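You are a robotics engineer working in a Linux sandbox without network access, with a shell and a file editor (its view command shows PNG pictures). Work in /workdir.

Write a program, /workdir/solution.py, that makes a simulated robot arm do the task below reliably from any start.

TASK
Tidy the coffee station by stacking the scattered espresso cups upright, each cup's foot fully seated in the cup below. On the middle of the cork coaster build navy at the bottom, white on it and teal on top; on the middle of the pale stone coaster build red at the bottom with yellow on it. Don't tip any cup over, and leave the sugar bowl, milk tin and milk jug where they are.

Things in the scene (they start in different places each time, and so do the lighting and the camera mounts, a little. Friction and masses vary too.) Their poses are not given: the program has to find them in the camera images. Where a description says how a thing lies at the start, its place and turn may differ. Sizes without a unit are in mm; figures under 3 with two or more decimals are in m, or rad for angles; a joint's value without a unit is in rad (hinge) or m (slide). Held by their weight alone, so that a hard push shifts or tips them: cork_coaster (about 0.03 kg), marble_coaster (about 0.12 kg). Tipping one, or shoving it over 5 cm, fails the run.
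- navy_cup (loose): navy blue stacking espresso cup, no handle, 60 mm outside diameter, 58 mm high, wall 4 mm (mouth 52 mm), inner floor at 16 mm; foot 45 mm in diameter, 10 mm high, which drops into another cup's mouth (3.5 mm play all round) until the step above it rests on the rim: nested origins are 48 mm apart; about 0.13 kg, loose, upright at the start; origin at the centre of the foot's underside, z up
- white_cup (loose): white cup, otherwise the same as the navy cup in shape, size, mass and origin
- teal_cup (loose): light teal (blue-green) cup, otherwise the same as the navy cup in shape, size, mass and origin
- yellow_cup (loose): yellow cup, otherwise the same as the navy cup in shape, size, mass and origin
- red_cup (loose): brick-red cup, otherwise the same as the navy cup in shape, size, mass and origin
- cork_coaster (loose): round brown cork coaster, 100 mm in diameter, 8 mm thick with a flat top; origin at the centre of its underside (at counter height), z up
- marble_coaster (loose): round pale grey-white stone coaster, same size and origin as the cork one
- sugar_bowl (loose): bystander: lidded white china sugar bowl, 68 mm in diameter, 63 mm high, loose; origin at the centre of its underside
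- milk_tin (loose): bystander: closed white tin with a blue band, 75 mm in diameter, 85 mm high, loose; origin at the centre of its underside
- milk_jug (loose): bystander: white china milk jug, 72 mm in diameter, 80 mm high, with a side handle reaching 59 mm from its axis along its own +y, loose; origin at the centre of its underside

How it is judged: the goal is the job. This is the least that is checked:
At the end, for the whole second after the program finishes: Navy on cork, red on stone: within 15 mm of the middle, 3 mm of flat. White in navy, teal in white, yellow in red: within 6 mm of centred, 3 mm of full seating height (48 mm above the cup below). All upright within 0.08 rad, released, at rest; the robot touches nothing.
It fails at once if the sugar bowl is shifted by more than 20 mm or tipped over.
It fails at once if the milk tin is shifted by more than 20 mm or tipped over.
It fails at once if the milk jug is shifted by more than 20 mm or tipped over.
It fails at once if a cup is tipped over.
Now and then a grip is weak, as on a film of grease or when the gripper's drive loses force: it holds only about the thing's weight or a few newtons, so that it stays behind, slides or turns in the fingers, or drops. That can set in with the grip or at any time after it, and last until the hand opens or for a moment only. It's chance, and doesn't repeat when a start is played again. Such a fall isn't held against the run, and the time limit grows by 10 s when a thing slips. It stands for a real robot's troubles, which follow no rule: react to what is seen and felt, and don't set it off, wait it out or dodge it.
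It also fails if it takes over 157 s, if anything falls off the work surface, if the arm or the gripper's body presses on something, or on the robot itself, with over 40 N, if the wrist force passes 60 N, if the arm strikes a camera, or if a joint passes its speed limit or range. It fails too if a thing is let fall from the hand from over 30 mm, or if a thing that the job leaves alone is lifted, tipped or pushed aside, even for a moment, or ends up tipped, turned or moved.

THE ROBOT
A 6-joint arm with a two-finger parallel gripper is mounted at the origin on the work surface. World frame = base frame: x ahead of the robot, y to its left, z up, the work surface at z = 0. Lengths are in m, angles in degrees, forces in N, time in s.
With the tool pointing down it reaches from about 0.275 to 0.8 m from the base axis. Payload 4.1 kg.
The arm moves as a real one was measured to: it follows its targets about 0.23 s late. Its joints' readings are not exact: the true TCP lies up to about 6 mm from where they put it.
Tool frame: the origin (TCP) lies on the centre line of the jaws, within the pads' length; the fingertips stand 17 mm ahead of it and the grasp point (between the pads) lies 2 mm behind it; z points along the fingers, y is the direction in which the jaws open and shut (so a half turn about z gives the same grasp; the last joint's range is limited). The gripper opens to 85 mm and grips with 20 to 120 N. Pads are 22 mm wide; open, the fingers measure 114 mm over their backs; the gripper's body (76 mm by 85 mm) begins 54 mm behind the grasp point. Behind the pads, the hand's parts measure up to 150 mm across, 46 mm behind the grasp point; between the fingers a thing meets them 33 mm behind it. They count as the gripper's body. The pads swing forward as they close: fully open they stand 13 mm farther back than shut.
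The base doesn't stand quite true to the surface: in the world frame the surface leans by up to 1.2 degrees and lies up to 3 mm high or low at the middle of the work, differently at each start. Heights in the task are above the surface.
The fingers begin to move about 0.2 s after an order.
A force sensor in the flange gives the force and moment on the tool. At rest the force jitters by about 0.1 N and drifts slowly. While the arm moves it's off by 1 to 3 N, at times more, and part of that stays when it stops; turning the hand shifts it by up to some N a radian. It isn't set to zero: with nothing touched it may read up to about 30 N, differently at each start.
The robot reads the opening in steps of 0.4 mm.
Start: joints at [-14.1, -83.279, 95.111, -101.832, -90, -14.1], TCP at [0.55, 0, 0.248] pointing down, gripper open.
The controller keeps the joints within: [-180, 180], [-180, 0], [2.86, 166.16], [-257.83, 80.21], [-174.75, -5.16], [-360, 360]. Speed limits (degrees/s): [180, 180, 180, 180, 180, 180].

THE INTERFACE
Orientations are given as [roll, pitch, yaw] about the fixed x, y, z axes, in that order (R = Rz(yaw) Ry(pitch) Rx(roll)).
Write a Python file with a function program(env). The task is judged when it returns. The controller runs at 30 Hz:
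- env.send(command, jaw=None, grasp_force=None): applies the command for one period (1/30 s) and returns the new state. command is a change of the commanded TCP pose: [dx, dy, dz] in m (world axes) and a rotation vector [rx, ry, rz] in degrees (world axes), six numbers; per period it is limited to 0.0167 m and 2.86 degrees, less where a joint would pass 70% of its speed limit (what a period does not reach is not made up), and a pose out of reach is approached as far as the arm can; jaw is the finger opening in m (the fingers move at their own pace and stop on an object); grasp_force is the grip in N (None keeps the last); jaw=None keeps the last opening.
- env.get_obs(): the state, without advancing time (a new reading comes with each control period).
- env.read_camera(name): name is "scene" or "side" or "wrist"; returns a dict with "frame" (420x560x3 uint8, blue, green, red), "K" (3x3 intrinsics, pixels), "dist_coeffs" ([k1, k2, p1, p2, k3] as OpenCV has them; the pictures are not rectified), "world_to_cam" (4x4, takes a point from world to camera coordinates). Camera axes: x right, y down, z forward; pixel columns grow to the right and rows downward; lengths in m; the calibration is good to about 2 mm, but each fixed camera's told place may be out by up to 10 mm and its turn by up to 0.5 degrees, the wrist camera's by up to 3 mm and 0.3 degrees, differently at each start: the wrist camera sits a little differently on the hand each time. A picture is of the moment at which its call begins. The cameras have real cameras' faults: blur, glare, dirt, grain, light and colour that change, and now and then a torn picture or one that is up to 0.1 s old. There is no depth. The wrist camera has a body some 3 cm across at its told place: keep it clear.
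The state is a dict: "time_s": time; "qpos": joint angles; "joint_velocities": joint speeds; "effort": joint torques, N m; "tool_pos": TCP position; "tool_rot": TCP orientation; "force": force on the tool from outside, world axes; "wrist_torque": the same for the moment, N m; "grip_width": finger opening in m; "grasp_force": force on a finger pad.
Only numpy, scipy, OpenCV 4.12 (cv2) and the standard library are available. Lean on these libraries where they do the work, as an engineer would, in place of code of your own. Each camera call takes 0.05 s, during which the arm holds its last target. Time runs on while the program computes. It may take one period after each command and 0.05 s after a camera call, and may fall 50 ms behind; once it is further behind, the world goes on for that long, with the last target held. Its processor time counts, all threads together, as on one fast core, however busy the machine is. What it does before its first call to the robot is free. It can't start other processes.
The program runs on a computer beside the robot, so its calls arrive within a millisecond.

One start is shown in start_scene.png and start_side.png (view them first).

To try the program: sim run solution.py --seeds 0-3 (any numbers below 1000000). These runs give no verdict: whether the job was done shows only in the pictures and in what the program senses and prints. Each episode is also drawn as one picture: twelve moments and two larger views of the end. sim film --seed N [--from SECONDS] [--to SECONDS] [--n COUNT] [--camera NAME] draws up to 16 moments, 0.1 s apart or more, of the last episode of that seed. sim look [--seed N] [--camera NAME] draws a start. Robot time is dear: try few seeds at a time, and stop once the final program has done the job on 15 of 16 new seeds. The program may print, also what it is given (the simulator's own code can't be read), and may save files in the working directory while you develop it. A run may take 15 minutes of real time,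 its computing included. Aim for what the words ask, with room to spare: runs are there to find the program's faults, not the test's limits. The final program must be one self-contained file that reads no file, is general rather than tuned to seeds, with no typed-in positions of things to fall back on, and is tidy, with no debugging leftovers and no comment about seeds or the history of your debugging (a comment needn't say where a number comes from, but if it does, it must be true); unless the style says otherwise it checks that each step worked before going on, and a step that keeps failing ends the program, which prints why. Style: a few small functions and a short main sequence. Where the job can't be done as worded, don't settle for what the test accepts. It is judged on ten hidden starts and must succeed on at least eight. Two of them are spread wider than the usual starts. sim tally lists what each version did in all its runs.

```bash
cd /workdir; ls -la; sim --help; nproc; python3 -c "import cv2, scipy, numpy; print(cv2.__version__, scipy.__version__, numpy.__version__)"
```

View /workdir/start_scene.png

View /workdir/start_side.png

```text
total 624
drwxr-xr-x  3 agent agent   4096 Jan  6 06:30 .
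drwxr-xr-x 23 root  root    4096 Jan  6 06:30 ..
drwxr-xr-x  2 agent agent   4096 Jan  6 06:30 pics
-rw-r--r--  1 agent agent 325336 Jan  1  1970 start_scene.png
-rw-r--r--  1 agent agent 296315 Jan  1  1970 start_side.png
usage: sim [-h] {run,look,film,tally} ...

positional arguments:
  {run,look,film,tally}

options:
  -h, --help            show this help message and exit
4
4.12.0 1.16.1 2.3.5
```

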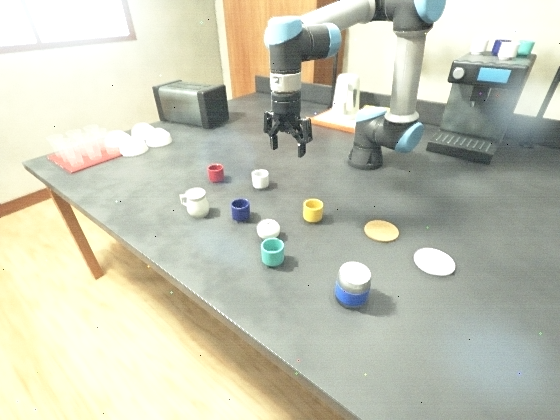

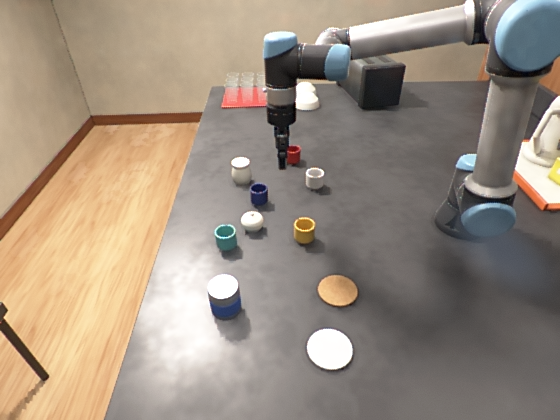

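```bash
cd /workdir; for c in run look film tally; do sim $c --help; done; ls pics; for s in 1 2 3; do sim look --seed $s; done; sim look --seed 1 --camera wrist; ls -R
```

```text
usage: sim run [-h] [--seeds SEEDS] [--film] program

positional arguments:
  program

options:
  -h, --help     show this help message and exit
  --seeds SEEDS
  --film
usage: sim look [-h] [--seed SEED] [--camera CAMERA]

options:
  -h, --help       show this help message and exit
  --seed SEED
  --camera CAMERA
usage: sim film [-h] [--seed SEED] [--from START] [--to STOP] [--n N]
                [--camera CAMERA]

options:
  -h, --help       show this help message and exit
  --seed SEED
  --from START
  --to STOP
  --n N
  --camera CAMERA
usage: sim tally [-h] [program]

positional arguments:
  program

options:
  -h, --help  show this help message and exit
picture: /workdir/pics/look_1.png
picture: /workdir/pics/look_2.png
picture: /workdir/pics/look_3.png
picture: /workdir/pics/look_4.png
.:
pics
start_scene.png
start_side.png

./pics:
look_1.png
look_2.png
look_3.png
look_4.png
```

View /workdir/pics/look_1.png

View /workdir/pics/look_2.png

View /workdir/pics/look_3.png

View /workdir/pics/look_4.png

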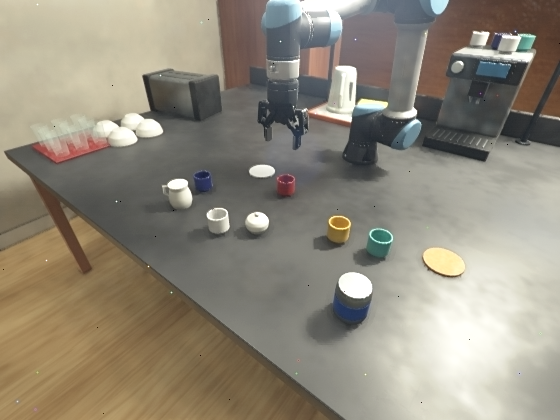

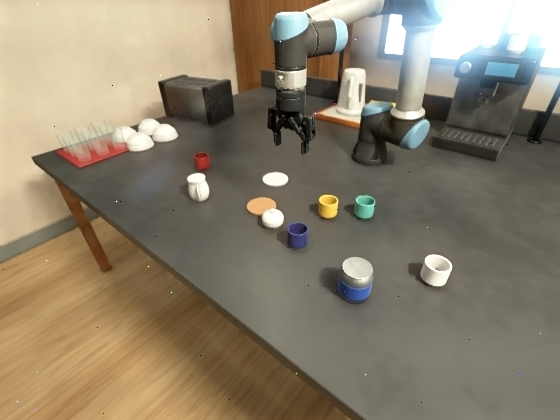

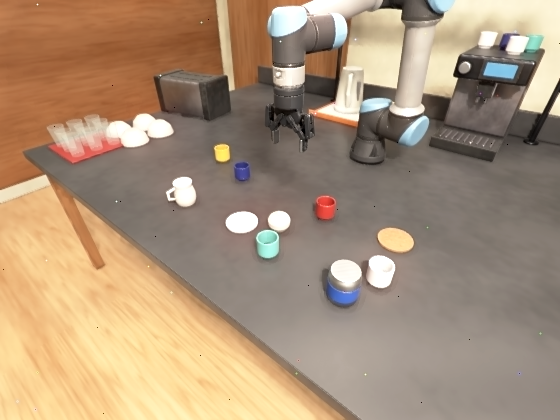

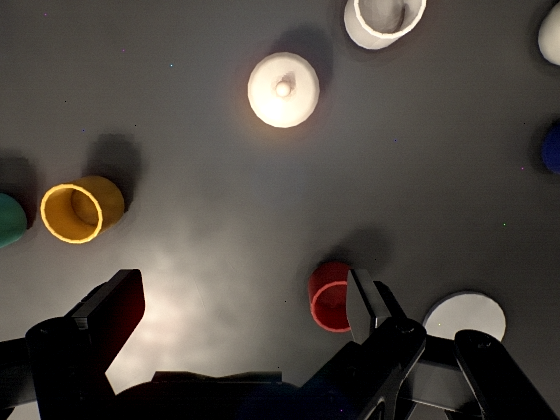

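```bash
mkdir -p /workdir/dev/data; cd /workdir; cat > dev/probe.py <<'E'
import numpy as np, cv2, pickle, time
from scipy.spatial.transform import Rotation as R
np.set_printoptions(precision=4,suppress=True,linewidth=150)
def program(env):
    o=env.get_obs(); print(o)
    rec=[]
    def snap(n):
        o=env.get_obs(); c=env.read_camera(n); rec.append((n,o,c)); return c
    for n in ['scene','side','wrist']:
        c=snap(n); print(n,c['K'],c['dist_coeffs'],np.linalg.inv(c['world_to_cam']),sep='\n')
    T=np.eye(4);T[:3,:3]=R.from_euler('xyz',o['tool_rot'],degrees=True).as_matrix();T[:3,3]=o['tool_pos']
    print(np.linalg.inv(T)@np.linalg.inv(c['world_to_cam']))
    p=np.array(o['tool_pos'])
    for tgt in [(.5,0,.36),(.5,-.22,.36),(.5,.22,.36)]:
        d=np.array(tgt)-p; n=int(np.linalg.norm(d)/.007)+5
        s=(1-np.cos(np.linspace(0,np.pi,n+1)))/2
        for k in np.diff(s): o=env.send(list(d*k)+[0,0,0])
        p=np.array(tgt)
        for i in range(20):
            o=env.send([0]*6)
            if i%2==0: print(i,np.array(o['tool_pos'])-p,np.array(o['force']))
        snap('wrist')
    snap('scene');snap('side')
    pickle.dump(rec,open('/workdir/dev/data/p_%d.pkl'%(time.time()*1000),'wb'))
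E
sim run dev/probe.py --seeds 1; ls dev/data pics
```

```text
seed 1: ran (7.87 s)
  peaks (forces smoothed over 0.04 s; joint_speed as a share of its limit): {'wrist_N': 0.91, 'joint_speed': 0.19}
  printed:
    {'time_s': 0.0, 'qpos': array([ -14.1003,  -83.2787,   95.1115, -101.8322,  -90.0002,  -14.1003]), 'joint_velocities': array([ 0.0019,  0.0343, -0.024 , -0.0498,  0.1529,  0.0474]), 'effort': array([ -0.1006, -27.5279, -22.7151,  -2.5378,   0.0262,   0.013 ]), 'tool_pos': array([0.55  , 0.    , 0.2483]), 'tool_rot': array([179.9999,   0.0005,   0.    ]), 'force': array([ 0.7971, -5.8763, -2.5626]), 'wrist_torque': array([-0.0103,  0.0422, -0.0865]), 'grasp_force': 0.0, 'grip_width': 0.08532000000000001}
    scene
    [[305.0833   0.     279.7917]
     [  0.     305.0833 209.7917]
     [  0.       0.       1.    ]]
    [0. 0. 0. 0. 0.]
    [[-0.6173  0.4415 -0.6512  1.16  ]
     [ 0.7866  0.3647 -0.4983  0.4629]
     [ 0.0174 -0.8198 -0.5724  0.5528]
     [ 0.      0.      0.      1.    ]]
    side
    [[376.8012   0.     274.9062]
     [  0.     376.74   213.9625]
     [  0.       0.       1.    ]]
    [-0.0498  0.0519 -0.0003  0.0008 -0.0152]
    [[-0.9996  0.0179 -0.0239  0.5863]
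     [ 0.0298  0.6341 -0.7727  0.8769]
     [ 0.0013 -0.773  -0.6344  0.765 ]
     [ 0.      0.      0.      1.    ]]
    wrist
    [[343.9625   0.     281.4513]
     [  0.     343.5337 210.8125]
     [  0.       0.       1.    ]]
    [-0.0536  0.0594 -0.0008 -0.     -0.0202]
    [[-0.0002 -0.9618 -0.2736  0.6199]
     [-1.     -0.0002  0.0014 -0.0138]
     [-0.0014  0.2736 -0.9618  0.3728]
     [ 0.      0.      0.      1.    ]]
    [[-0.0002 -0.9619 -0.2736  0.0699]
     [ 1.      0.0002 -0.0014  0.0138]
     [ 0.0014 -0.2736  0.9619 -0.1245]
     [ 0.      0.      0.      1.    ]]
    0 [ 0.0105 -0.0003 -0.0214] [ 0.0258 -5.3508 -2.2965]
    2 [ 0.0067 -0.0002 -0.0132] [ 0.9337 -5.8577 -1.8014]
    4 [ 0.0041 -0.0002 -0.0078] [ 0.3673 -6.1009 -1.7016]
    6 [ 0.0024 -0.0001 -0.0046] [ 0.7848 -5.7578 -2.751 ]
    8 [ 0.0014 -0.0001 -0.0026] [ 0.686  -5.3913 -2.5404]
    10 [ 0.0008 -0.     -0.0015] [ 1.0876 -5.6347 -2.3543]
    12 [ 0.0005 -0.     -0.0009] [ 0.9642 -5.5823 -2.1197]
    14 [ 0.0003 -0.     -0.0005] [ 1.1305 -5.5248 -2.2602]
    16 [ 0.0002 -0.     -0.0002] [ 1.1547 -5.6003 -2.555 ]
    18 [ 0.0001 -0.     -0.0001] [ 0.8476 -5.7573 -2.3608]
    0 [ 0.0006  0.0188 -0.    ] [ 0.9764 -6.0872 -2.2893]
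    2 [ 0.0004  0.0116 -0.    ] [ 0.2822 -5.7591 -2.7143]
    4 [ 0.0003  0.0069 -0.    ] [ 0.3448 -5.866  -2.3779]
    6 [ 0.0001  0.004  -0.0001] [ 1.4428 -5.5612 -2.4271]
    8 [ 0.0001  0.0023 -0.    ] [ 0.5474 -5.4526 -2.5784]
    10 [ 0.      0.0013 -0.    ] [ 0.8607 -5.3899 -2.5881]
    12 [ 0.      0.0007 -0.    ] [ 1.2227 -5.2973 -2.7954]
    14 [ 0.      0.0004 -0.    ] [ 0.7177 -5.5971 -2.5614]
    16 [0.     0.0002 0.    ] [ 0.7068 -5.2566 -2.4758]
    18 [0.     0.0001 0.    ] [ 0.7015 -5.2603 -2.4672]
    0 [ 0.0003 -0.0117  0.0001] [ 1.1246 -5.3708 -2.9895]
    2 [ 0.0002 -0.0072  0.    ] [ 0.7537 -5.5476 -2.6901]
    4 [ 0.0001 -0.0043  0.    ] [ 0.4105 -5.1983 -2.7224]
    6 [ 0.0001 -0.0025 -0.    ] [-0.1504 -6.0346 -2.61  ]
    8 [ 0.     -0.0015  0.    ] [ 1.0646 -5.92   -2.2777]
    10 [ 0.     -0.0008 -0.    ] [ 0.9206 -5.6594 -2.627 ]
    12 [ 0.     -0.0005 -0.    ] [ 0.7242 -5.8879 -2.5514]
    14 [ 0.     -0.0003  0.    ] [ 0.6008 -5.5932 -2.4246]
    16 [ 0.     -0.0001  0.    ] [ 0.4007 -5.8174 -2.8187]
    18 [ 0.     -0.0001  0.    ] [ 0.3561 -5.7196 -2.7499]
seed 1 drawn, picture: /workdir/pics/film_1_1.png
1 run
dev/data:
p_1799217101432.pkl

pics:
film_1_1.png
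look_1.png
look_2.png
look_3.png
look_4.png
```

```bash
cd /workdir; cat > dev/show.py <<'E'
import pickle,sys,cv2,numpy as np
rec=pickle.load(open(sys.argv[1],'rb'))
ims=[c['frame'] for n,o,c in rec]
while len(ims)%3: ims.append(ims[0]*0)
cv2.imwrite('/workdir/dev/m.png',np.vstack([np.hstack(ims[i:i+3]) for i in range(0,len(ims),3)]))
E
python3 dev/show.py dev/data/p_*.pkl; for s in 4 5 6 7 8 9 10 11 12; do sim look --seed $s --camera side; done; python3 -c "
import cv2,numpy as np
i=[cv2.imread('pics/look_%d.png'%k) for k in range(5,14)]
cv2.imwrite('dev/l.png',np.vstack([np.hstack(i[k:k+3]) for k in (0,3,6)]))"
```

View /workdir/dev/m.png

View /workdir/dev/l.png

```text
picture: /workdir/pics/look_5.png
picture: /workdir/pics/look_6.png
picture: /workdir/pics/look_7.png
picture: /workdir/pics/look_8.png
picture: /workdir/pics/look_9.png
picture: /workdir/pics/look_10.png
picture: /workdir/pics/look_11.png
picture: /workdir/pics/look_12.png
picture: /workdir/pics/look_13.png
```

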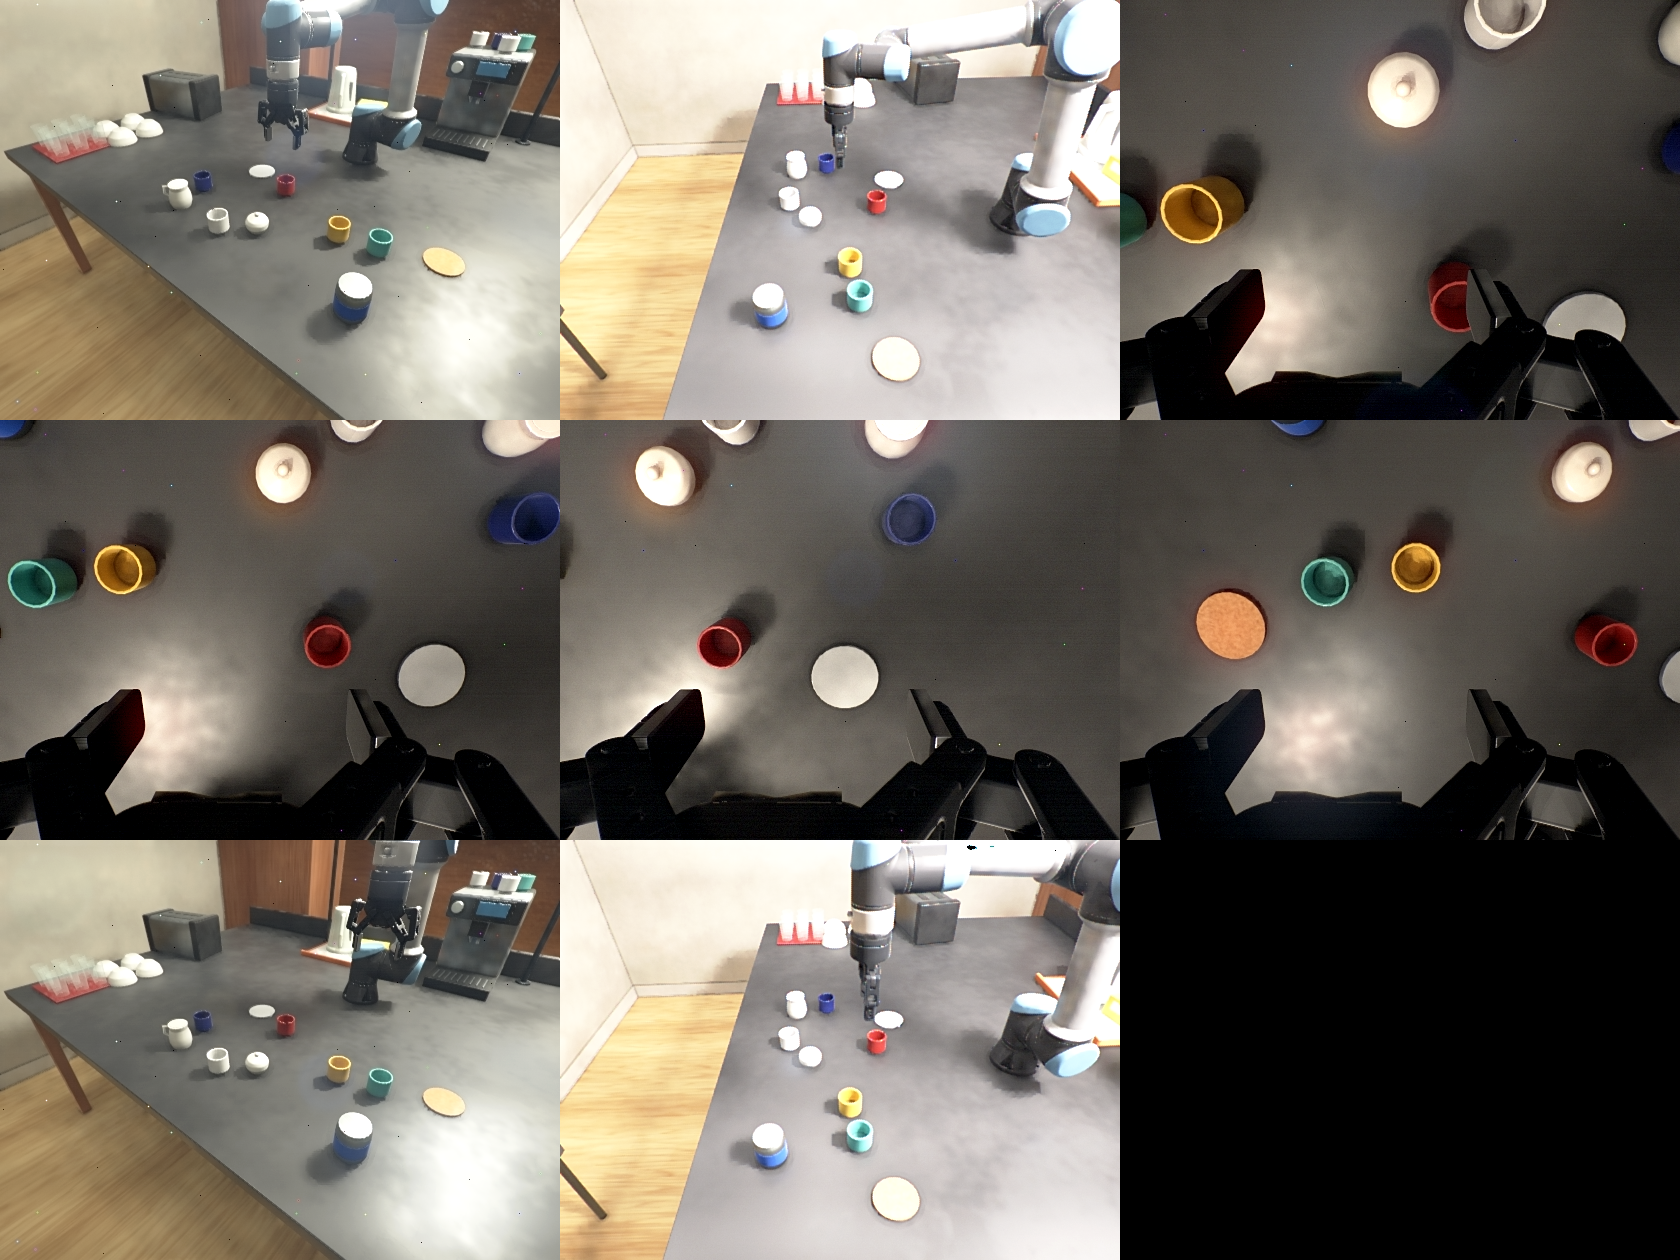

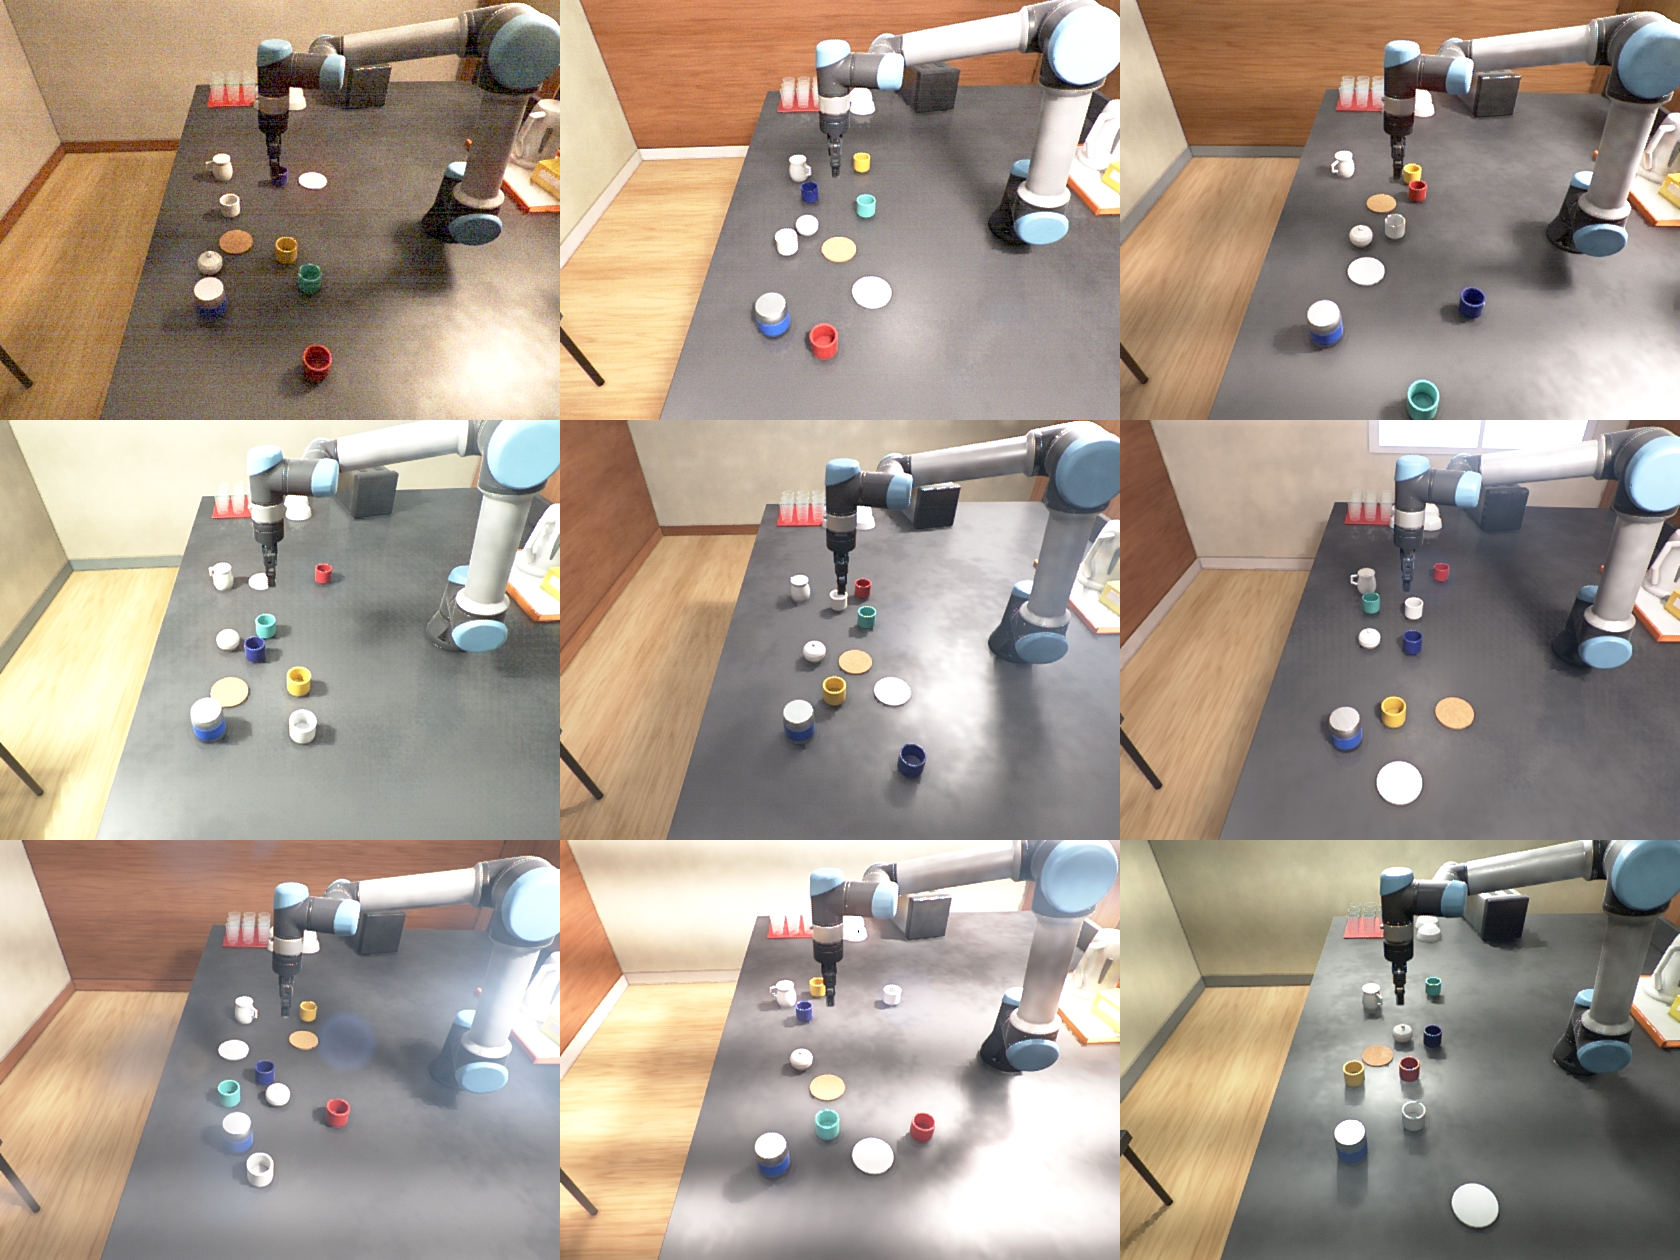

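```bash
cd /workdir; rm dev/data/*; cat > dev/probe.py <<'E'
import numpy as np, cv2, pickle, time
from scipy.spatial.transform import Rotation as R
def program(env):
    o=env.get_obs(); rec=[]
    p=np.array(o['tool_pos']); yaw=0
    for r,a in [(.6,0),(.6,-35),(.42,-35),(.42,0),(.42,35),(.6,35)]:
        tgt=np.array([r*np.cos(np.radians(a)),r*np.sin(np.radians(a)),.42])
        d=tgt-p; n=int(np.linalg.norm(d)/.010)+5
        s=(1-np.cos(np.linspace(0,np.pi,n+1)))/2
        for k in np.diff(s): o=env.send(list(d*k)+[0,0,(a-yaw)*k])
        p=tgt;yaw=a
        for i in range(15): o=env.send([0]*6)
        rec.append(('wrist',o,env.read_camera('wrist')))
    print(o['tool_pos']-p,o['tool_rot'])
    c=rec[-1][2]
    T=np.eye(4);T[:3,:3]=R.from_euler('xyz',o['tool_rot'],degrees=True).as_matrix();T[:3,3]=o['tool_pos']
    print((np.linalg.inv(T)@np.linalg.inv(c['world_to_cam']))[:3].round(4).tolist(),c['K'][0])
    pickle.dump(rec,open('/workdir/dev/data/p_%d.pkl'%(time.time()*1000),'wb'))
E
for s in 2 4 6 7 10 11 12 5; do sim run dev/probe.py --seeds $s | grep -v drawn; mv dev/data/p_*.pkl dev/data/s$s.pkl; done; python3 dev/show.py dev/data/s4.pkl; cp dev/m.png dev/m1.png;  python3 dev/show.py dev/data/s11.pkl
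```

View /workdir/dev/m1.png

View /workdir/dev/m.png

```text
seed 2: ran (10.23 s)
  peaks (forces smoothed over 0.04 s; joint_speed as a share of its limit): {'wrist_N': 1.34, 'joint_speed': 0.36}
  printed:
    [-5.79357322e-04 -4.81851749e-04  1.58338914e-05] [-1.79999999e+02  4.01651186e-03  3.49996999e+01]
    [[-0.0001, -0.9619, -0.2736, 0.0699], [1.0, 0.0002, -0.0014, 0.0138], [0.0014, -0.2736, 0.9618, -0.1245]] [343.9625    0.      281.45125]
1 run
seed 4: ran (10.23 s)
  peaks (forces smoothed over 0.04 s; joint_speed as a share of its limit): {'wrist_N': 1.32, 'joint_speed': 0.36}
  printed:
    [-6.06282960e-04 -4.54954806e-04  1.95661564e-05] [1.79999847e+02 3.34638497e-03 3.50024501e+01]
    [[-0.0002, -0.9618, -0.2736, 0.07], [1.0, 0.0002, -0.0014, 0.0139], [0.0014, -0.2736, 0.9618, -0.1245]] [343.9625    0.      281.45125]
1 run
seed 6: ran (10.23 s)
  peaks (forces smoothed over 0.04 s; joint_speed as a share of its limit): {'wrist_N': 1.34, 'joint_speed': 0.36}
  printed:
    [-5.76236960e-04 -4.58819257e-04 -4.87026897e-06] [-1.79998660e+02  3.70899483e-03  3.49969497e+01]
    [[-0.0001, -0.9618, -0.2736, 0.0699], [1.0, 0.0003, -0.0013, 0.0138], [0.0014, -0.2736, 0.9618, -0.1245]] [343.9625    0.      281.45125]
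1 run
seed 7: ran (10.23 s)
  peaks (forces smoothed over 0.04 s; joint_speed as a share of its limit): {'wrist_N': 1.34, 'joint_speed': 0.36}
  printed:
    [-5.96471064e-04 -4.61858947e-04 -6.81389672e-06] [1.79999484e+02 4.84043132e-03 3.50010750e+01]
    [[-0.0002, -0.9619, -0.2736, 0.0699], [1.0, 0.0002, -0.0014, 0.0138], [0.0014, -0.2736, 0.9619, -0.1245]] [343.9625    0.      281.45125]
1 run
seed 10: ran (10.23 s)
  peaks (forces smoothed over 0.04 s; joint_speed as a share of its limit): {'wrist_N': 1.34, 'joint_speed': 0.36}
  printed:
    [-5.94496151e-04 -4.66224066e-04  1.71001268e-05] [-1.79998659e+02  3.70891439e-03  3.50003874e+01]
    [[-0.0002, -0.9618, -0.2736, 0.0699], [1.0, 0.0002, -0.0014, 0.0138], [0.0014, -0.2736, 0.9618, -0.1245]] [343.9625    0.      281.45125]
1 run
seed 11: ran (10.23 s)
  peaks (forces smoothed over 0.04 s; joint_speed as a share of its limit): {'wrist_N': 1.35, 'joint_speed': 0.36}
  printed:
    [-6.20456294e-04 -4.72509157e-04 -1.85891614e-05] [-1.79999022e+02  5.20296693e-03  3.50010750e+01]
    [[-0.0002, -0.9619, -0.2736, 0.0699], [1.0, 0.0002, -0.0014, 0.0138], [0.0014, -0.2736, 0.9619, -0.1245]] [343.9625    0.      281.45125]
1 run
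seed 12: ran (10.23 s)
  peaks (forces smoothed over 0.04 s; joint_speed as a share of its limit): {'wrist_N': 1.36, 'joint_speed': 0.36}
  printed:
    [-5.98535448e-04 -4.74502521e-04 -4.28162525e-06] [-1.79999846e+02  4.68664247e-03  3.49990124e+01]
    [[-0.0001, -0.9619, -0.2736, 0.0699], [1.0, 0.0003, -0.0014, 0.0138], [0.0014, -0.2736, 0.9619, -0.1245]] [343.9625    0.      281.45125]
1 run
seed 5: ran (10.23 s)
  peaks (forces smoothed over 0.04 s; joint_speed as a share of its limit): {'wrist_N': 1.32, 'joint_speed': 0.36}
  printed:
    [-5.92858062e-04 -4.68879939e-04 -6.42498772e-06] [-1.79999483e+02  3.19258623e-03  3.50003874e+01]
    [[-0.0002, -0.9618, -0.2736, 0.0699], [1.0, 0.0002, -0.0014, 0.0138], [0.0014, -0.2736, 0.9618, -0.1245]] [343.9625    0.      281.45125]
1 run
```

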